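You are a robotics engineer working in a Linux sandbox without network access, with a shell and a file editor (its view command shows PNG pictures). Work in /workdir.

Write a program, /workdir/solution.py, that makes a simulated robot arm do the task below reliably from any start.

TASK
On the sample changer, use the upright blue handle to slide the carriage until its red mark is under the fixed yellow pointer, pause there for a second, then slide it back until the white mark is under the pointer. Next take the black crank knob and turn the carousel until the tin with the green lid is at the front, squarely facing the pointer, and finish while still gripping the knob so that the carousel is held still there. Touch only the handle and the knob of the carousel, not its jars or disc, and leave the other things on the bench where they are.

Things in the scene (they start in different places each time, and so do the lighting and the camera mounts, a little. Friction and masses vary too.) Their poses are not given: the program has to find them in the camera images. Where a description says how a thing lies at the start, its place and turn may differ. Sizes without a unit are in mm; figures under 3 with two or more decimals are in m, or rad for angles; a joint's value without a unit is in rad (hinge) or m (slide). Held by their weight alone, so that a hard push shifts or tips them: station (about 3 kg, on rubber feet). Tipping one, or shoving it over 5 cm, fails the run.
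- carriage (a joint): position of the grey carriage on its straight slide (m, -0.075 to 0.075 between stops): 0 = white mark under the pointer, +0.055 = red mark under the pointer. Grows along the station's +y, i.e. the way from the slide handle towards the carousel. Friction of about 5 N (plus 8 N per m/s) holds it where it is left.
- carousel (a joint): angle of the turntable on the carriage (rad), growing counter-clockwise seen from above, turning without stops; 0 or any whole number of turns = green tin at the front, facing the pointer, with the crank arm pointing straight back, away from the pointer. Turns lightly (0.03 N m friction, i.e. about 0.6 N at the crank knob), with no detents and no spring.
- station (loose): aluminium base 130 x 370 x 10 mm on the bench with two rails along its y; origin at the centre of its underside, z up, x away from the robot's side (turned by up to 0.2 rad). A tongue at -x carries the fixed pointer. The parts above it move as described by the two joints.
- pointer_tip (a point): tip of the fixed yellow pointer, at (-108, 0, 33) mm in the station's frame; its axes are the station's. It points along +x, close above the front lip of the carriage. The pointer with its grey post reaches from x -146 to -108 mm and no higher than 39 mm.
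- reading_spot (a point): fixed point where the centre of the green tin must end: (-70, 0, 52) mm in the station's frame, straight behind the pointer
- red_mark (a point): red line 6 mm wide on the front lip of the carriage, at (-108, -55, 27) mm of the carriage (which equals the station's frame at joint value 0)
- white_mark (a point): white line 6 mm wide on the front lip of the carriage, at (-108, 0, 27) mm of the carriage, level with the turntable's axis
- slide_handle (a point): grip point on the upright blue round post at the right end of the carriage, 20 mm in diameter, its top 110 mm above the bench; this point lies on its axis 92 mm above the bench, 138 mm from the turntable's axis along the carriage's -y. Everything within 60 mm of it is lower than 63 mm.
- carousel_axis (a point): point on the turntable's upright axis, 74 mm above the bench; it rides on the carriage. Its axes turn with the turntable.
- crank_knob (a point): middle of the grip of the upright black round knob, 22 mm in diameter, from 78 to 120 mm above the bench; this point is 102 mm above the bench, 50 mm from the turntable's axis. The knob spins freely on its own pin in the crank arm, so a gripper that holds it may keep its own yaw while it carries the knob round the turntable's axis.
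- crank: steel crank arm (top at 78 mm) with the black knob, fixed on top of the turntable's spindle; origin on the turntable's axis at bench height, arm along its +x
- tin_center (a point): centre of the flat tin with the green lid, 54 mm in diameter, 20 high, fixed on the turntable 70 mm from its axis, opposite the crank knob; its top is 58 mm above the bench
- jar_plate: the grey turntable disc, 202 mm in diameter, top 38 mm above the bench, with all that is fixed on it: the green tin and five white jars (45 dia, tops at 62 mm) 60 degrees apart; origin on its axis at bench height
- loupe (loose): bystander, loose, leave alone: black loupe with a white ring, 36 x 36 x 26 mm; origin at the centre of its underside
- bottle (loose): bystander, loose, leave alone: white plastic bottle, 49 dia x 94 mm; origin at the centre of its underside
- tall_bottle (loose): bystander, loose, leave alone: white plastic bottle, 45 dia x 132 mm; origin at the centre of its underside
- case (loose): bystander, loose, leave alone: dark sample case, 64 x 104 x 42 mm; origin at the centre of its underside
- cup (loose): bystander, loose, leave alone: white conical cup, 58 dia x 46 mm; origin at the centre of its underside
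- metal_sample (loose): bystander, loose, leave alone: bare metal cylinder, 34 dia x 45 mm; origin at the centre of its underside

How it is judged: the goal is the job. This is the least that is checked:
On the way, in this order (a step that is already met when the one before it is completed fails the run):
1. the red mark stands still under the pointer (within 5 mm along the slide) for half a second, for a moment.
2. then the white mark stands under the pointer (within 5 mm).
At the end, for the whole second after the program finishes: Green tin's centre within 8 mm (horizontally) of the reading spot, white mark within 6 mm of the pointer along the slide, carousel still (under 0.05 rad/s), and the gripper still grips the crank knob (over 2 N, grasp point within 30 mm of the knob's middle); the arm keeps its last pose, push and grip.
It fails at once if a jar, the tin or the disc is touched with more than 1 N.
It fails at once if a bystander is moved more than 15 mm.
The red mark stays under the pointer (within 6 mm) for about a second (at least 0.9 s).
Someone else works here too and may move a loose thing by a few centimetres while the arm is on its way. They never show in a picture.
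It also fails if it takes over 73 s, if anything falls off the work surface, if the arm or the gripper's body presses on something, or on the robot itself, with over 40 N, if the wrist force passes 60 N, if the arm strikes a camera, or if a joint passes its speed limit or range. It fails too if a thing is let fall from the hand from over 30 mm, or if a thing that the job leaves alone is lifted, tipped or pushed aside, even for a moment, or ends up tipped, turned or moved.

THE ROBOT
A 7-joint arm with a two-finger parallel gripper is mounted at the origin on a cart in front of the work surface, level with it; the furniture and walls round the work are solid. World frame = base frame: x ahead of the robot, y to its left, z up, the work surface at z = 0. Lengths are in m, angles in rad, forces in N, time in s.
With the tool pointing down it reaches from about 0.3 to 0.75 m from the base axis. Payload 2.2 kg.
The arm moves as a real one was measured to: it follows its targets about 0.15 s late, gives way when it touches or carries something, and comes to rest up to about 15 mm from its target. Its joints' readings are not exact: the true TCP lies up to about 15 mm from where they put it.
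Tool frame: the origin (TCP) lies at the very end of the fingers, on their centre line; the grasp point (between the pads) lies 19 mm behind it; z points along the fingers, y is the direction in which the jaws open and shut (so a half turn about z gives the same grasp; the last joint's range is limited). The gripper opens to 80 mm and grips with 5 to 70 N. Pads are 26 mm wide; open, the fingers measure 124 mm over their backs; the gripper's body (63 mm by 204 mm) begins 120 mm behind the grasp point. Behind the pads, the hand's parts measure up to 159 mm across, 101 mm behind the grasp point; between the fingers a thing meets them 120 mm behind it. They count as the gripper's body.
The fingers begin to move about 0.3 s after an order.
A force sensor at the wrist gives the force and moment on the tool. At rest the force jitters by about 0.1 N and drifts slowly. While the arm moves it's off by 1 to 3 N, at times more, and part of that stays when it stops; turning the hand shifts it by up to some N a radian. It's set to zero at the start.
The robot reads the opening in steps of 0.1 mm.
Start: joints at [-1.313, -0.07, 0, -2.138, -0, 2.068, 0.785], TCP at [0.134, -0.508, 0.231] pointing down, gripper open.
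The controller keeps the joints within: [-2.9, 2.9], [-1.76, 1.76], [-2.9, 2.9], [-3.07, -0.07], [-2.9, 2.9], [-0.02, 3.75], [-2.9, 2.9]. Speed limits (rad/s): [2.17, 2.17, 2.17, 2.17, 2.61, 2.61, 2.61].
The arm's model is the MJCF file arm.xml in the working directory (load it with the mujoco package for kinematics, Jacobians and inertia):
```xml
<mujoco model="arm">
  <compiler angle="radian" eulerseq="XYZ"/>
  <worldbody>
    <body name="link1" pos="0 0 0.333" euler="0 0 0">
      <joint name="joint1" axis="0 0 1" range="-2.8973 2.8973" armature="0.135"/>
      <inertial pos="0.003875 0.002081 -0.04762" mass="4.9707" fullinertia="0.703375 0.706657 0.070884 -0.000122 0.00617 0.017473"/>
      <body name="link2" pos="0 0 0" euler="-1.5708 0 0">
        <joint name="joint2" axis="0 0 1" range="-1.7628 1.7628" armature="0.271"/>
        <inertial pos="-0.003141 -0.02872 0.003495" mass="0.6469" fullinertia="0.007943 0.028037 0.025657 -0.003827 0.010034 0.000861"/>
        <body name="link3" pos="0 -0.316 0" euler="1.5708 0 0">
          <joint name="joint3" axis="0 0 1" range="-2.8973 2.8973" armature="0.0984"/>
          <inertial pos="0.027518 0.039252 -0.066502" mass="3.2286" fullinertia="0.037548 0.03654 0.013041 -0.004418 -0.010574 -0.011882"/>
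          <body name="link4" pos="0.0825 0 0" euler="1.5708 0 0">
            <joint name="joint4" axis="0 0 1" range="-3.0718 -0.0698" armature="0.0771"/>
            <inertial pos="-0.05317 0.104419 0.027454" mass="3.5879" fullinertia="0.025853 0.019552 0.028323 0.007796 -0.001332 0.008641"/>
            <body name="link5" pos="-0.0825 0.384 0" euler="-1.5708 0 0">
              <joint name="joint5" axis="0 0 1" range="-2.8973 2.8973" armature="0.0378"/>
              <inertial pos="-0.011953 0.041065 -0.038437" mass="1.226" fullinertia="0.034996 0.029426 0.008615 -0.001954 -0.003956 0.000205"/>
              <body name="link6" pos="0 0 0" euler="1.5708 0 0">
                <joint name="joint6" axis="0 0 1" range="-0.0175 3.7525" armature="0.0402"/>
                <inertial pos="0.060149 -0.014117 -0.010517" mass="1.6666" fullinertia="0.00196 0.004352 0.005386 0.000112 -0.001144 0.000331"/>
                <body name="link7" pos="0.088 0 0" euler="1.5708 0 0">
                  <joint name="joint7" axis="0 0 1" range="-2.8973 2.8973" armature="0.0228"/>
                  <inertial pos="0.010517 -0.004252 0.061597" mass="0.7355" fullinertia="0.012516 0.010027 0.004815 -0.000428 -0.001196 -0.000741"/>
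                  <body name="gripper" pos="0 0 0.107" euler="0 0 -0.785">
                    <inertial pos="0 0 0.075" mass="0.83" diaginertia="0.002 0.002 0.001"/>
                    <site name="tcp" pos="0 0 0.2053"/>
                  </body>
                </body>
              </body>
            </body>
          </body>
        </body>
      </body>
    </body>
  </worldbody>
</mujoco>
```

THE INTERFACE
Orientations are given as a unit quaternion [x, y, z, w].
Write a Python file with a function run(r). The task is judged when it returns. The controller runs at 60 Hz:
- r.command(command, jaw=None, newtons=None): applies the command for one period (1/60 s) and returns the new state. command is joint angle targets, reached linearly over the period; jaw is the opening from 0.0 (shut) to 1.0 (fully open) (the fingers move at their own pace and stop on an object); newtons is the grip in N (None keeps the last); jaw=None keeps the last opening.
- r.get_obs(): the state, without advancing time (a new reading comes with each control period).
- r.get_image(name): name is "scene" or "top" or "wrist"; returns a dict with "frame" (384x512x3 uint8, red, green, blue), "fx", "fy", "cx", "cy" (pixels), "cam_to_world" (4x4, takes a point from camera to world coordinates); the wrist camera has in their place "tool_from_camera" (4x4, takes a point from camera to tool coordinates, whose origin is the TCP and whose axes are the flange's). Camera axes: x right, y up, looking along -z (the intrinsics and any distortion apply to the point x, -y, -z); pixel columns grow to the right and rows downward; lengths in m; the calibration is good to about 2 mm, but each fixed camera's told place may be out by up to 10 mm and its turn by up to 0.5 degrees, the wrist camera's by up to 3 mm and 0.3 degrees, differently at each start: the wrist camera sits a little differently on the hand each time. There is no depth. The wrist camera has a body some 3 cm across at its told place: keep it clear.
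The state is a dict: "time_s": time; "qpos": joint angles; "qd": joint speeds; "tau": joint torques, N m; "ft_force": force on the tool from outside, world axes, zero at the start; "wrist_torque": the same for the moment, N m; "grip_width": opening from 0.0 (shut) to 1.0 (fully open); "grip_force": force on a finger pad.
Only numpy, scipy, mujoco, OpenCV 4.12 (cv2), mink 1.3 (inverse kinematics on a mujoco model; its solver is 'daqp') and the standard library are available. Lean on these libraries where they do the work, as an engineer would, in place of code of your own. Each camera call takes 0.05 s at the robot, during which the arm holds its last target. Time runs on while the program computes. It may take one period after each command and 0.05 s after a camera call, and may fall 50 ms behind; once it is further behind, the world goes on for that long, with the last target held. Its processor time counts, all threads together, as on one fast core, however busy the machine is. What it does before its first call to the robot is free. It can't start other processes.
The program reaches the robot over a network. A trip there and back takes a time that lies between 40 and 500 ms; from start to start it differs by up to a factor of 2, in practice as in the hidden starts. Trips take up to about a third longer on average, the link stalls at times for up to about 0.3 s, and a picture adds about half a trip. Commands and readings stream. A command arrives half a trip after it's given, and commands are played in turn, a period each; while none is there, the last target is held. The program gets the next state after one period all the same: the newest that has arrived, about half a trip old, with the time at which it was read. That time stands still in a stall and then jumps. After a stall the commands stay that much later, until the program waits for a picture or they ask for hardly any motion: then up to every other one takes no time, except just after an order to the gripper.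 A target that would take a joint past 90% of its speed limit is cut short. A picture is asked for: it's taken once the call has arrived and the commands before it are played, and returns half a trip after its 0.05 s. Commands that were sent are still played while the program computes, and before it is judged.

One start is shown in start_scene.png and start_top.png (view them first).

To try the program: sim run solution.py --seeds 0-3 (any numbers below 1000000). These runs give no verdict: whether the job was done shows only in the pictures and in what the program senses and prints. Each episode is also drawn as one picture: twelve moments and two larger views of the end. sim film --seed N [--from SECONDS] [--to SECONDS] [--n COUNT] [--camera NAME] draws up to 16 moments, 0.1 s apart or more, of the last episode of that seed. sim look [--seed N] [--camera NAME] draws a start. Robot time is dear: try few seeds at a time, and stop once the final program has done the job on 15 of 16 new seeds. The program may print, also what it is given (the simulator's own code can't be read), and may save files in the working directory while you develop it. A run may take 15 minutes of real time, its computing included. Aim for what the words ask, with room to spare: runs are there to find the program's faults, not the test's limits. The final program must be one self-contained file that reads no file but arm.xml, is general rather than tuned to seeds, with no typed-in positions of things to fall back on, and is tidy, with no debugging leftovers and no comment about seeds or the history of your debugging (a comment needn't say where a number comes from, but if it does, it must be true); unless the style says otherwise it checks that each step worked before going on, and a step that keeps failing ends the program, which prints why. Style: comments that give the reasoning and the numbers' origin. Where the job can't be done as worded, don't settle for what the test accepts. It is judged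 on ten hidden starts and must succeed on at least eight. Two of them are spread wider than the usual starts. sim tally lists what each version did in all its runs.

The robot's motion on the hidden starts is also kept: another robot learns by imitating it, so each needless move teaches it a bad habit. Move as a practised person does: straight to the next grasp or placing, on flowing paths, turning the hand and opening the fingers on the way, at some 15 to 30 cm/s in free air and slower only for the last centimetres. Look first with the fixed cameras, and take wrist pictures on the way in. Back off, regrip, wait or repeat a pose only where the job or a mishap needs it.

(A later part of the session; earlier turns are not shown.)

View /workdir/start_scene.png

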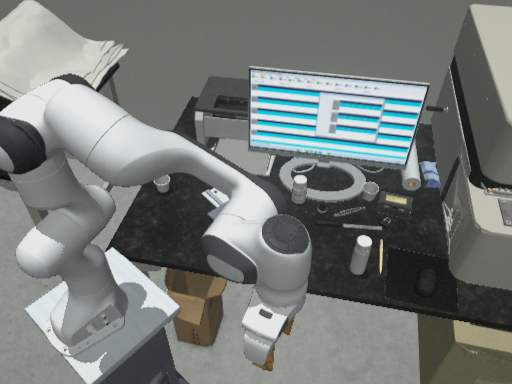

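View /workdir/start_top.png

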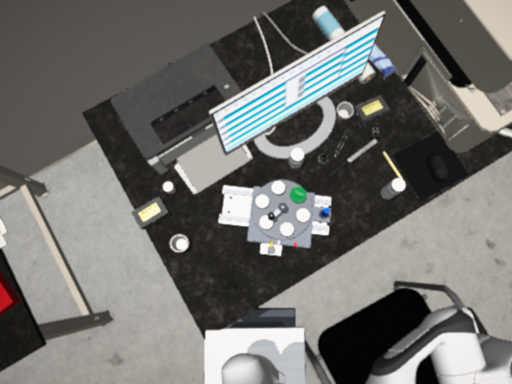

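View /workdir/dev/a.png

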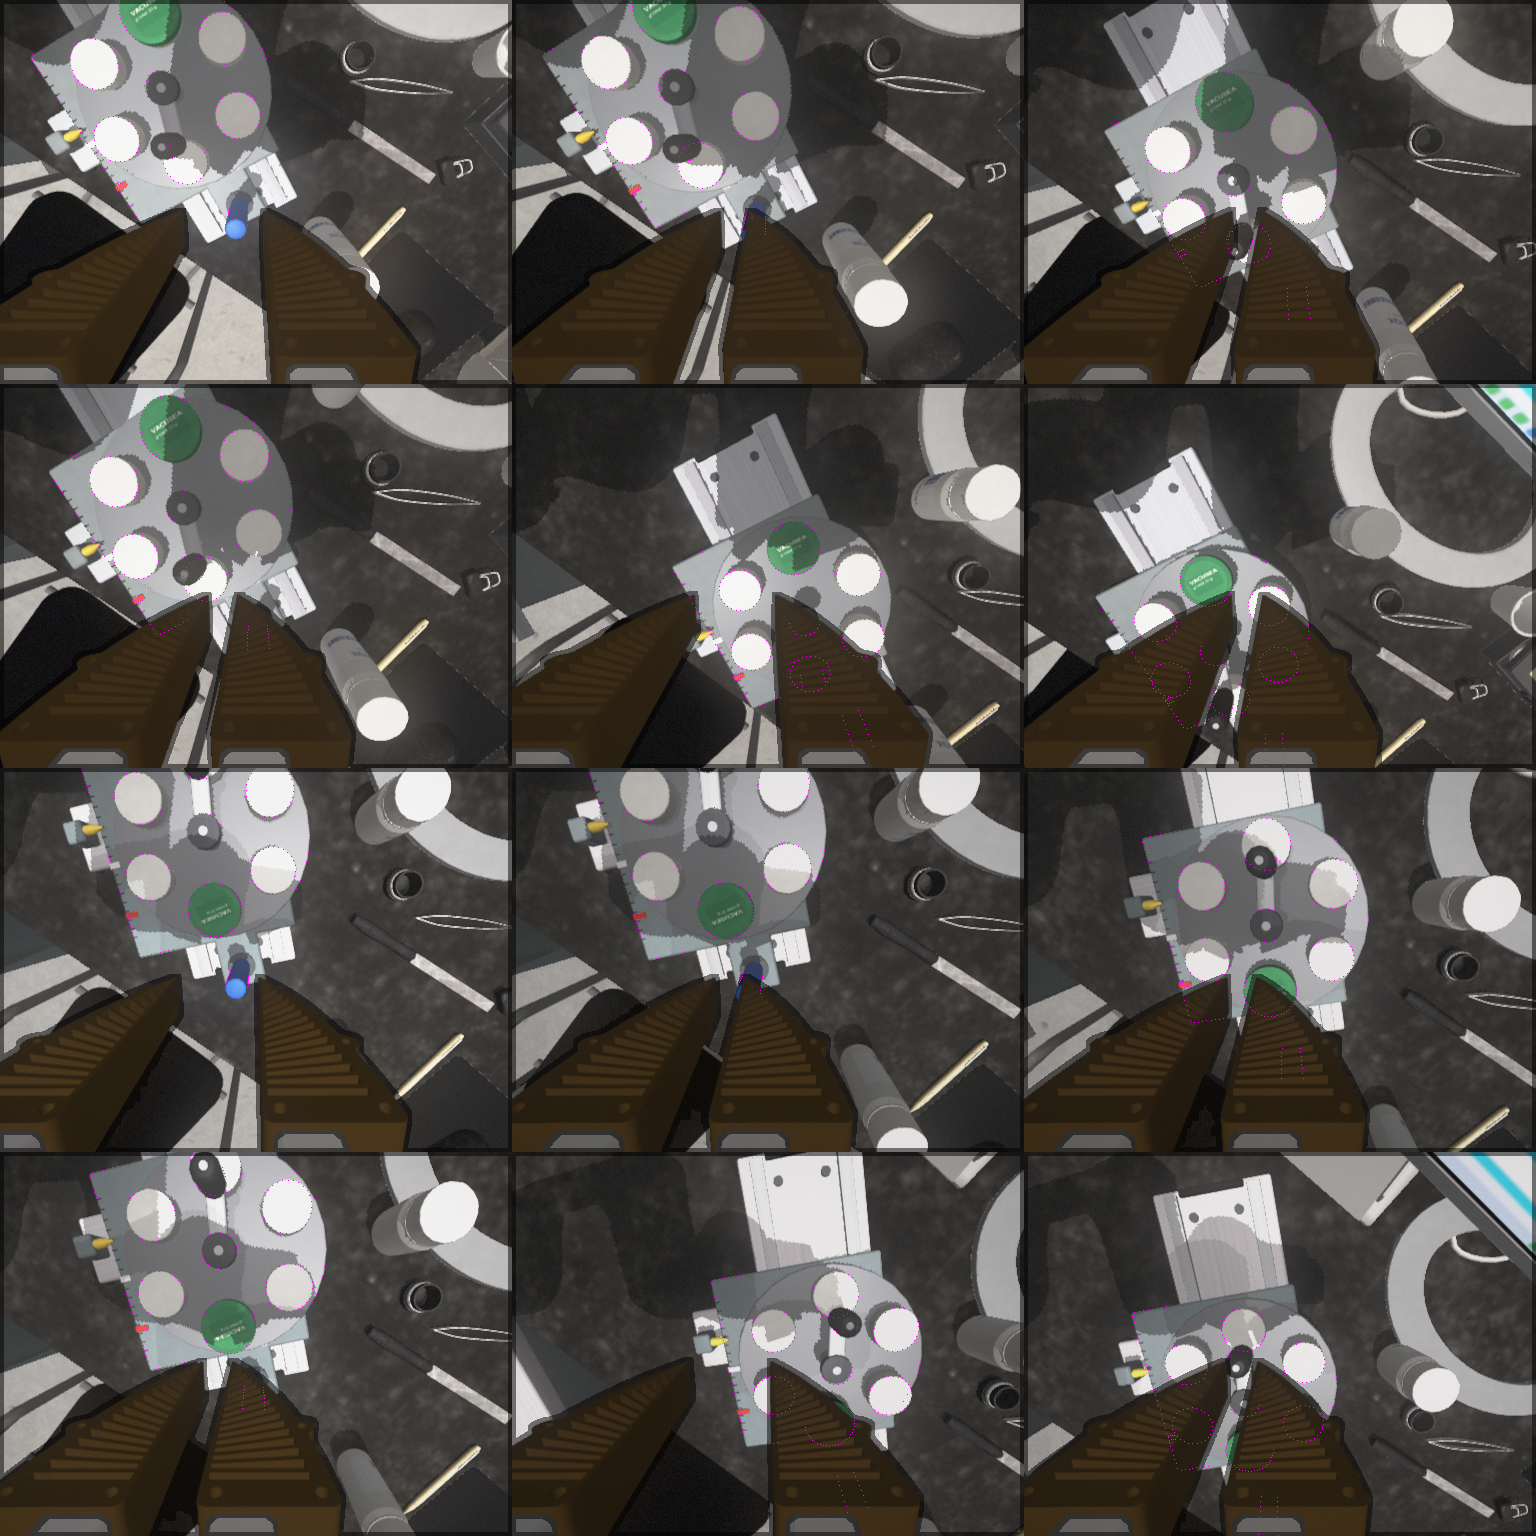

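```bash
cd /workdir; python - <<'E'
s=open('solution.py').read()
def rep(a,b):
    global s
    assert s.count(a)==1,a
    s=s.replace(a,b)
rep("[0.6, 1.0, 0.7, 0.85, 0.4, 0.8, 0.43]","[0.65, 1.1, 0.5, 0.85, 0.2, 0.8, 0.43]")
rep("[0.1, -1.6, 0.1, 0.8, 0.0, 0.05, 0.05]","[0.1, -1.7, 0.2, 0.7, 0.0, 0.0, 0.0]")
rep("""        prior, spread = np.r_[x[:5], 0, 0], np.array([0.01, 0.01, 0.01, 0.05, 0.1, 0.01, 0.01])""","""        prior, spread = x, np.array([0.01, 0.01, 0.01, 0.05, 0.1, 0.01, 0.01])""")
rep("((0.020, [0], [0]),","((0.036, [0], [0]),")
rep("(0.072, np.linspace","(0.080, np.linspace")
rep("""            self.look(need_pointer=True)
            if not arm.holds(KNOB""","""            self.look()
            if not arm.holds(KNOB""")
rep(s[s.index('        self.slide_to(SLIDE_AT_WHITE'):s.index('def run(r)')],'''        # At the front the crank can't push along the rails, so a carriage that was
        # dragged during the turn has to be put right with the handle.
        for _ in range(2):
            self.slide_to(SLIDE_AT_WHITE, "white")
            self.arm.release()
            self.grasp("knob", Station.knob, KNOB_RADIUS)
            self.look()  # closing on the knob may have turned the carousel a little
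            self.crank_to_front()
            slide_error, tin_error = abs(self.station.slide), self.station.tin_error()
            if slide_error < 0.0045 and tin_error < 0.0065:  # 1.5 mm inside the limits
                print(f"Done: white mark {1000 * slide_error:.1f} mm from the pointer, "
                      f"tin {1000 * tin_error:.1f} mm from the reading spot.")
                return
            print("The carriage moved during the turn; setting the white mark again.")
            self.arm.release()
            self.grasp("handle", Station.handle, HANDLE_RADIUS)
        raise StepFailed("the carriage does not stay at the white mark")


''')
open('solution.py','w').write(s)
E
cat > dev/tail.py <<'E'

# ---- dev logging
import pickle,time
_run=run
def run(r):
    log=[];ims=[];looks=[]
    np.set_printoptions(precision=1,suppress=True,linewidth=200)
    class P:
        def get_obs(s):return r.get_obs()
        def command(s,q,**k):
            o=r.command(q,**k);log.append((q,o,A[0].aim.copy()));return o
        def get_image(s,n):
            c=r.get_image(n);ims.append((n,c,r.get_obs(),len(log)));return c
    A=[];ini=Arm.__init__;lk=Job.look;rf=WristPicture.refine;sh=[]
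    def init(s,x):A.append(s);ini(s,x)
    def refine(s,x):
        o=rf(s,x);sh.append(round(float(o[1]),2));return o
    def look(s,**k):
        g=s.station;sh.clear()
        try:lk(s,**k)
        finally:
            t=s.station;a=s.arm;p=a.position();looks.append((len(ims)-1,vars(g),vars(t)))
            e=min(t.handle()-p,t.knob()-p,key=np.linalg.norm)
            print('%5.1f'%a.state['time_s'],'base',(t.origin-t.slide*t.rail)*1e3,'yaw %.3f turn %.3f slide %.1f'%(t.yaw,t.turn,t.slide*1e3),'tilt',np.array(t.tilt)*1e3,sh,'post-hand',e@about_z(a.yaw)*1e3,'aim-hand',(a.aim-p)*1e3,'F',a.state['ft_force'],'w %.1f g %.0f'%(a.state['grip_width']*80,a.state['grip_force']))
    Arm.__init__=init;Job.look=look;WristPicture.refine=refine
    try:_run(P())
    finally:
        Arm.__init__=ini;Job.look=lk;WristPicture.refine=rf
        pickle.dump((log,ims,looks),open('dev/run_%d.pkl'%(time.time()*1000),'wb'))
E
cat > dev/go.sh <<'E'
cat solution.py dev/tail.py > dev/logged.py; sim run dev/logged.py --seeds $1
E
sh dev/go.sh 0-1
```

```text
seed 0: ran (18.54 s, 0.2 s of it while the program computed)
  peaks (forces smoothed over 0.04 s; joint_speed as a share of its limit): {'wrist_N': 9.33, 'joint_speed': 0.49}
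  printed:
      2.8 base [ 515.8 -159.     5.3] yaw -0.189 turn -1.128 slide -24.8 tilt [-23.3  15. ] [0.88] post-hand [-12.6  -3.3 -73.4] aim-hand [-0.8 -0.4  0.8] F [-2.1 -3.5 -0.2] w 56.0 g 0
      4.1 base [ 519.1 -157.3    8. ] yaw -0.183 turn -1.129 slide -24.8 tilt [-31.5  10.3] [0.81] post-hand [ 5.2 -1.2 10.5] aim-hand [-0.5  1.8  6.9] F [-1.7 -3.7  0.3] w 56.0 g 0
      6.3 base [ 519.1 -154.9    4.6] yaw -0.181 turn -1.129 slide 54.3 tilt [-24.2  13.3] [0.79] post-hand [ 5.3 -1.7  3.8] aim-hand [-1.4 -0.5  0.3] F [-1.9 -7.  -1.3] w 17.3 g 30
      8.4 base [ 517.7 -155.6    4.8] yaw -0.182 turn -1.129 slide -1.5 tilt [-26.2  15.1] [0.8] post-hand [ 5.4 -1.6  4. ] aim-hand [ 1.6  1.9 -0.2] F [-3.1 -1.2  0.5] w 17.3 g 30
     10.4 base [ 516.5 -163.9    6.4] yaw -0.199 turn -1.127 slide -0.8 tilt [-25.8  16.7] [0.9] post-hand [-10.4  -4.7 -66.1] aim-hand [ 1.5 -3.5 -1.7] F [-2.1 -3.9 -0.1] w 56.0 g 0
     11.6 base [ 521.9 -157.2   10.4] yaw -0.186 turn -1.127 slide -0.8 tilt [-25.9   6.7] [0.84] post-hand [9.8 0.9 9.9] aim-hand [-1.5  2.3  5.7] F [-2.4 -3.6  0.5] w 56.0 g 0
    The knob is not between the fingers; approaching again.
     12.7 base [ 519.4 -160.7    7.8] yaw -0.191 turn -1.127 slide -0.8 tilt [-28.8  13.7] [0.9] post-hand [ -4.5  -5.1 -68.8] aim-hand [ 4.8 -3.  -0.4] F [-2.1 -3.4  0.2] w 56.0 g 0
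     13.9 base [ 522.3 -157.4   10.6] yaw -0.187 turn -1.127 slide -0.8 tilt [-26.2   5.9] [0.86] post-hand [4.9 1.7 8.7] aim-hand [-1.7  2.   5.9] F [-2.5 -3.7  0.5] w 56.0 g 0
     14.9 base [ 520.6 -143.2    6.9] yaw -0.074 turn -1.067 slide -14.7 tilt [-33.3   8.1] [0.27, 0.77] post-hand [10.5 -1.2  2.6] aim-hand [-2.4  1.7  3.5] F [-1.9 -3.6 -1.3] w 18.6 g 30
     16.4 base [ 520.5 -156.8    7.3] yaw -0.189 turn 0.119 slide -0.0 tilt [-7.8  2.2] [0.85] post-hand [ 9.  -1.4  1.6] aim-hand [-0.8  0.2 -0.1] F [-1.3 -3.7 -0.3] w 18.6 g 30
     17.2 base [ 520.5 -156.7    7.1] yaw -0.187 turn -0.028 slide -0.0 tilt [-5.4  2. ] [0.84] post-hand [ 8.9 -1.5  1.4] aim-hand [ 0.1 -0.3 -0.1] F [-1.6 -3.  -0.7] w 18.6 g 30
    Done: white mark 0.0 mm from the pointer, tin 1.9 mm from the reading spot.
seed 1: ran (17.74 s)
  peaks (forces smoothed over 0.04 s; joint_speed as a share of its limit): {'wrist_N': 7.62, 'joint_speed': 0.5}
  printed:
      3.2 base [ 506.1 -131.1    5. ] yaw 0.183 turn 2.767 slide -51.3 tilt [-31.3  15.6] [0.9] post-hand [-24.3  -9.4 -73.5] aim-hand [-0.5 -0.3  0.8] F [-1.4  2.5  0.1] w 56.0 g 0
      4.6 base [ 508.2 -129.1    6.9] yaw 0.188 turn 2.765 slide -51.3 tilt [-35.9   9.3] [0.87] post-hand [ 4.5 -2.   8.4] aim-hand [-0.2  1.6  5.7] F [-0.8  2.4  0.6] w 56.0 g 0
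      7.0 base [ 509.  -126.6    3.8] yaw 0.192 turn 2.763 slide 53.9 tilt [-34.5  10.7] [0.9] post-hand [5.4 0.8 3.6] aim-hand [-2.1 -0.6  1. ] F [ 1.4 -1.2 -1.8] w 17.3 g 30
      9.2 base [ 507.8 -127.6    4.1] yaw 0.191 turn 2.763 slide -1.7 tilt [-35.9  11.9] [0.89] post-hand [5.5 0.9 3.7] aim-hand [ 0.9  2.5 -0.4] F [-2.8  4.3  1. ] w 17.3 g 30
     11.7 base [ 509.9 -128.6    7.7] yaw 0.184 turn 2.767 slide -1.7 tilt [-29.5   8.5] [0.9] post-hand [ -4.6  -8.5 -66. ] aim-hand [ 6.4 -3.6 -2.6] F [-1.1  2.5  0. ] w 56.0 g 0
     12.9 base [ 513.7 -125.1   11.6] yaw 0.189 turn 2.766 slide -1.7 tilt [-25.2  -2.1] [0.89] post-hand [ 2.8 -0.1  8.9] aim-hand [-2.4 -0.1  5.4] F [-1.   2.6  0.6] w 56.0 g 0
     13.9 base [ 511.1 -124.5    7.7] yaw 0.185 turn 2.767 slide -1.7 tilt [-20.8   4.8] [0.9] post-hand [2.9 1.2 3.6] aim-hand [-1.8 -0.1  3.6] F [-2.6  3.   0.6] w 18.9 g 30
     16.4 base [ 511.2 -127.7    6.6] yaw 0.185 turn 0.020 slide 0.2 tilt [-8.7  3.3] [0.88] post-hand [1.9 1.5 1. ] aim-hand [ 0.3  0.7 -1.2] F [-1.7  2.8  1. ] w 19.0 g 30
    Done: white mark 0.2 mm from the pointer, tin 1.2 mm from the reading spot.
seed 0 drawn, picture: /workdir/pics/film_6_0.png
seed 1 drawn, picture: /workdir/pics/film_6_1.png
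2 run
```

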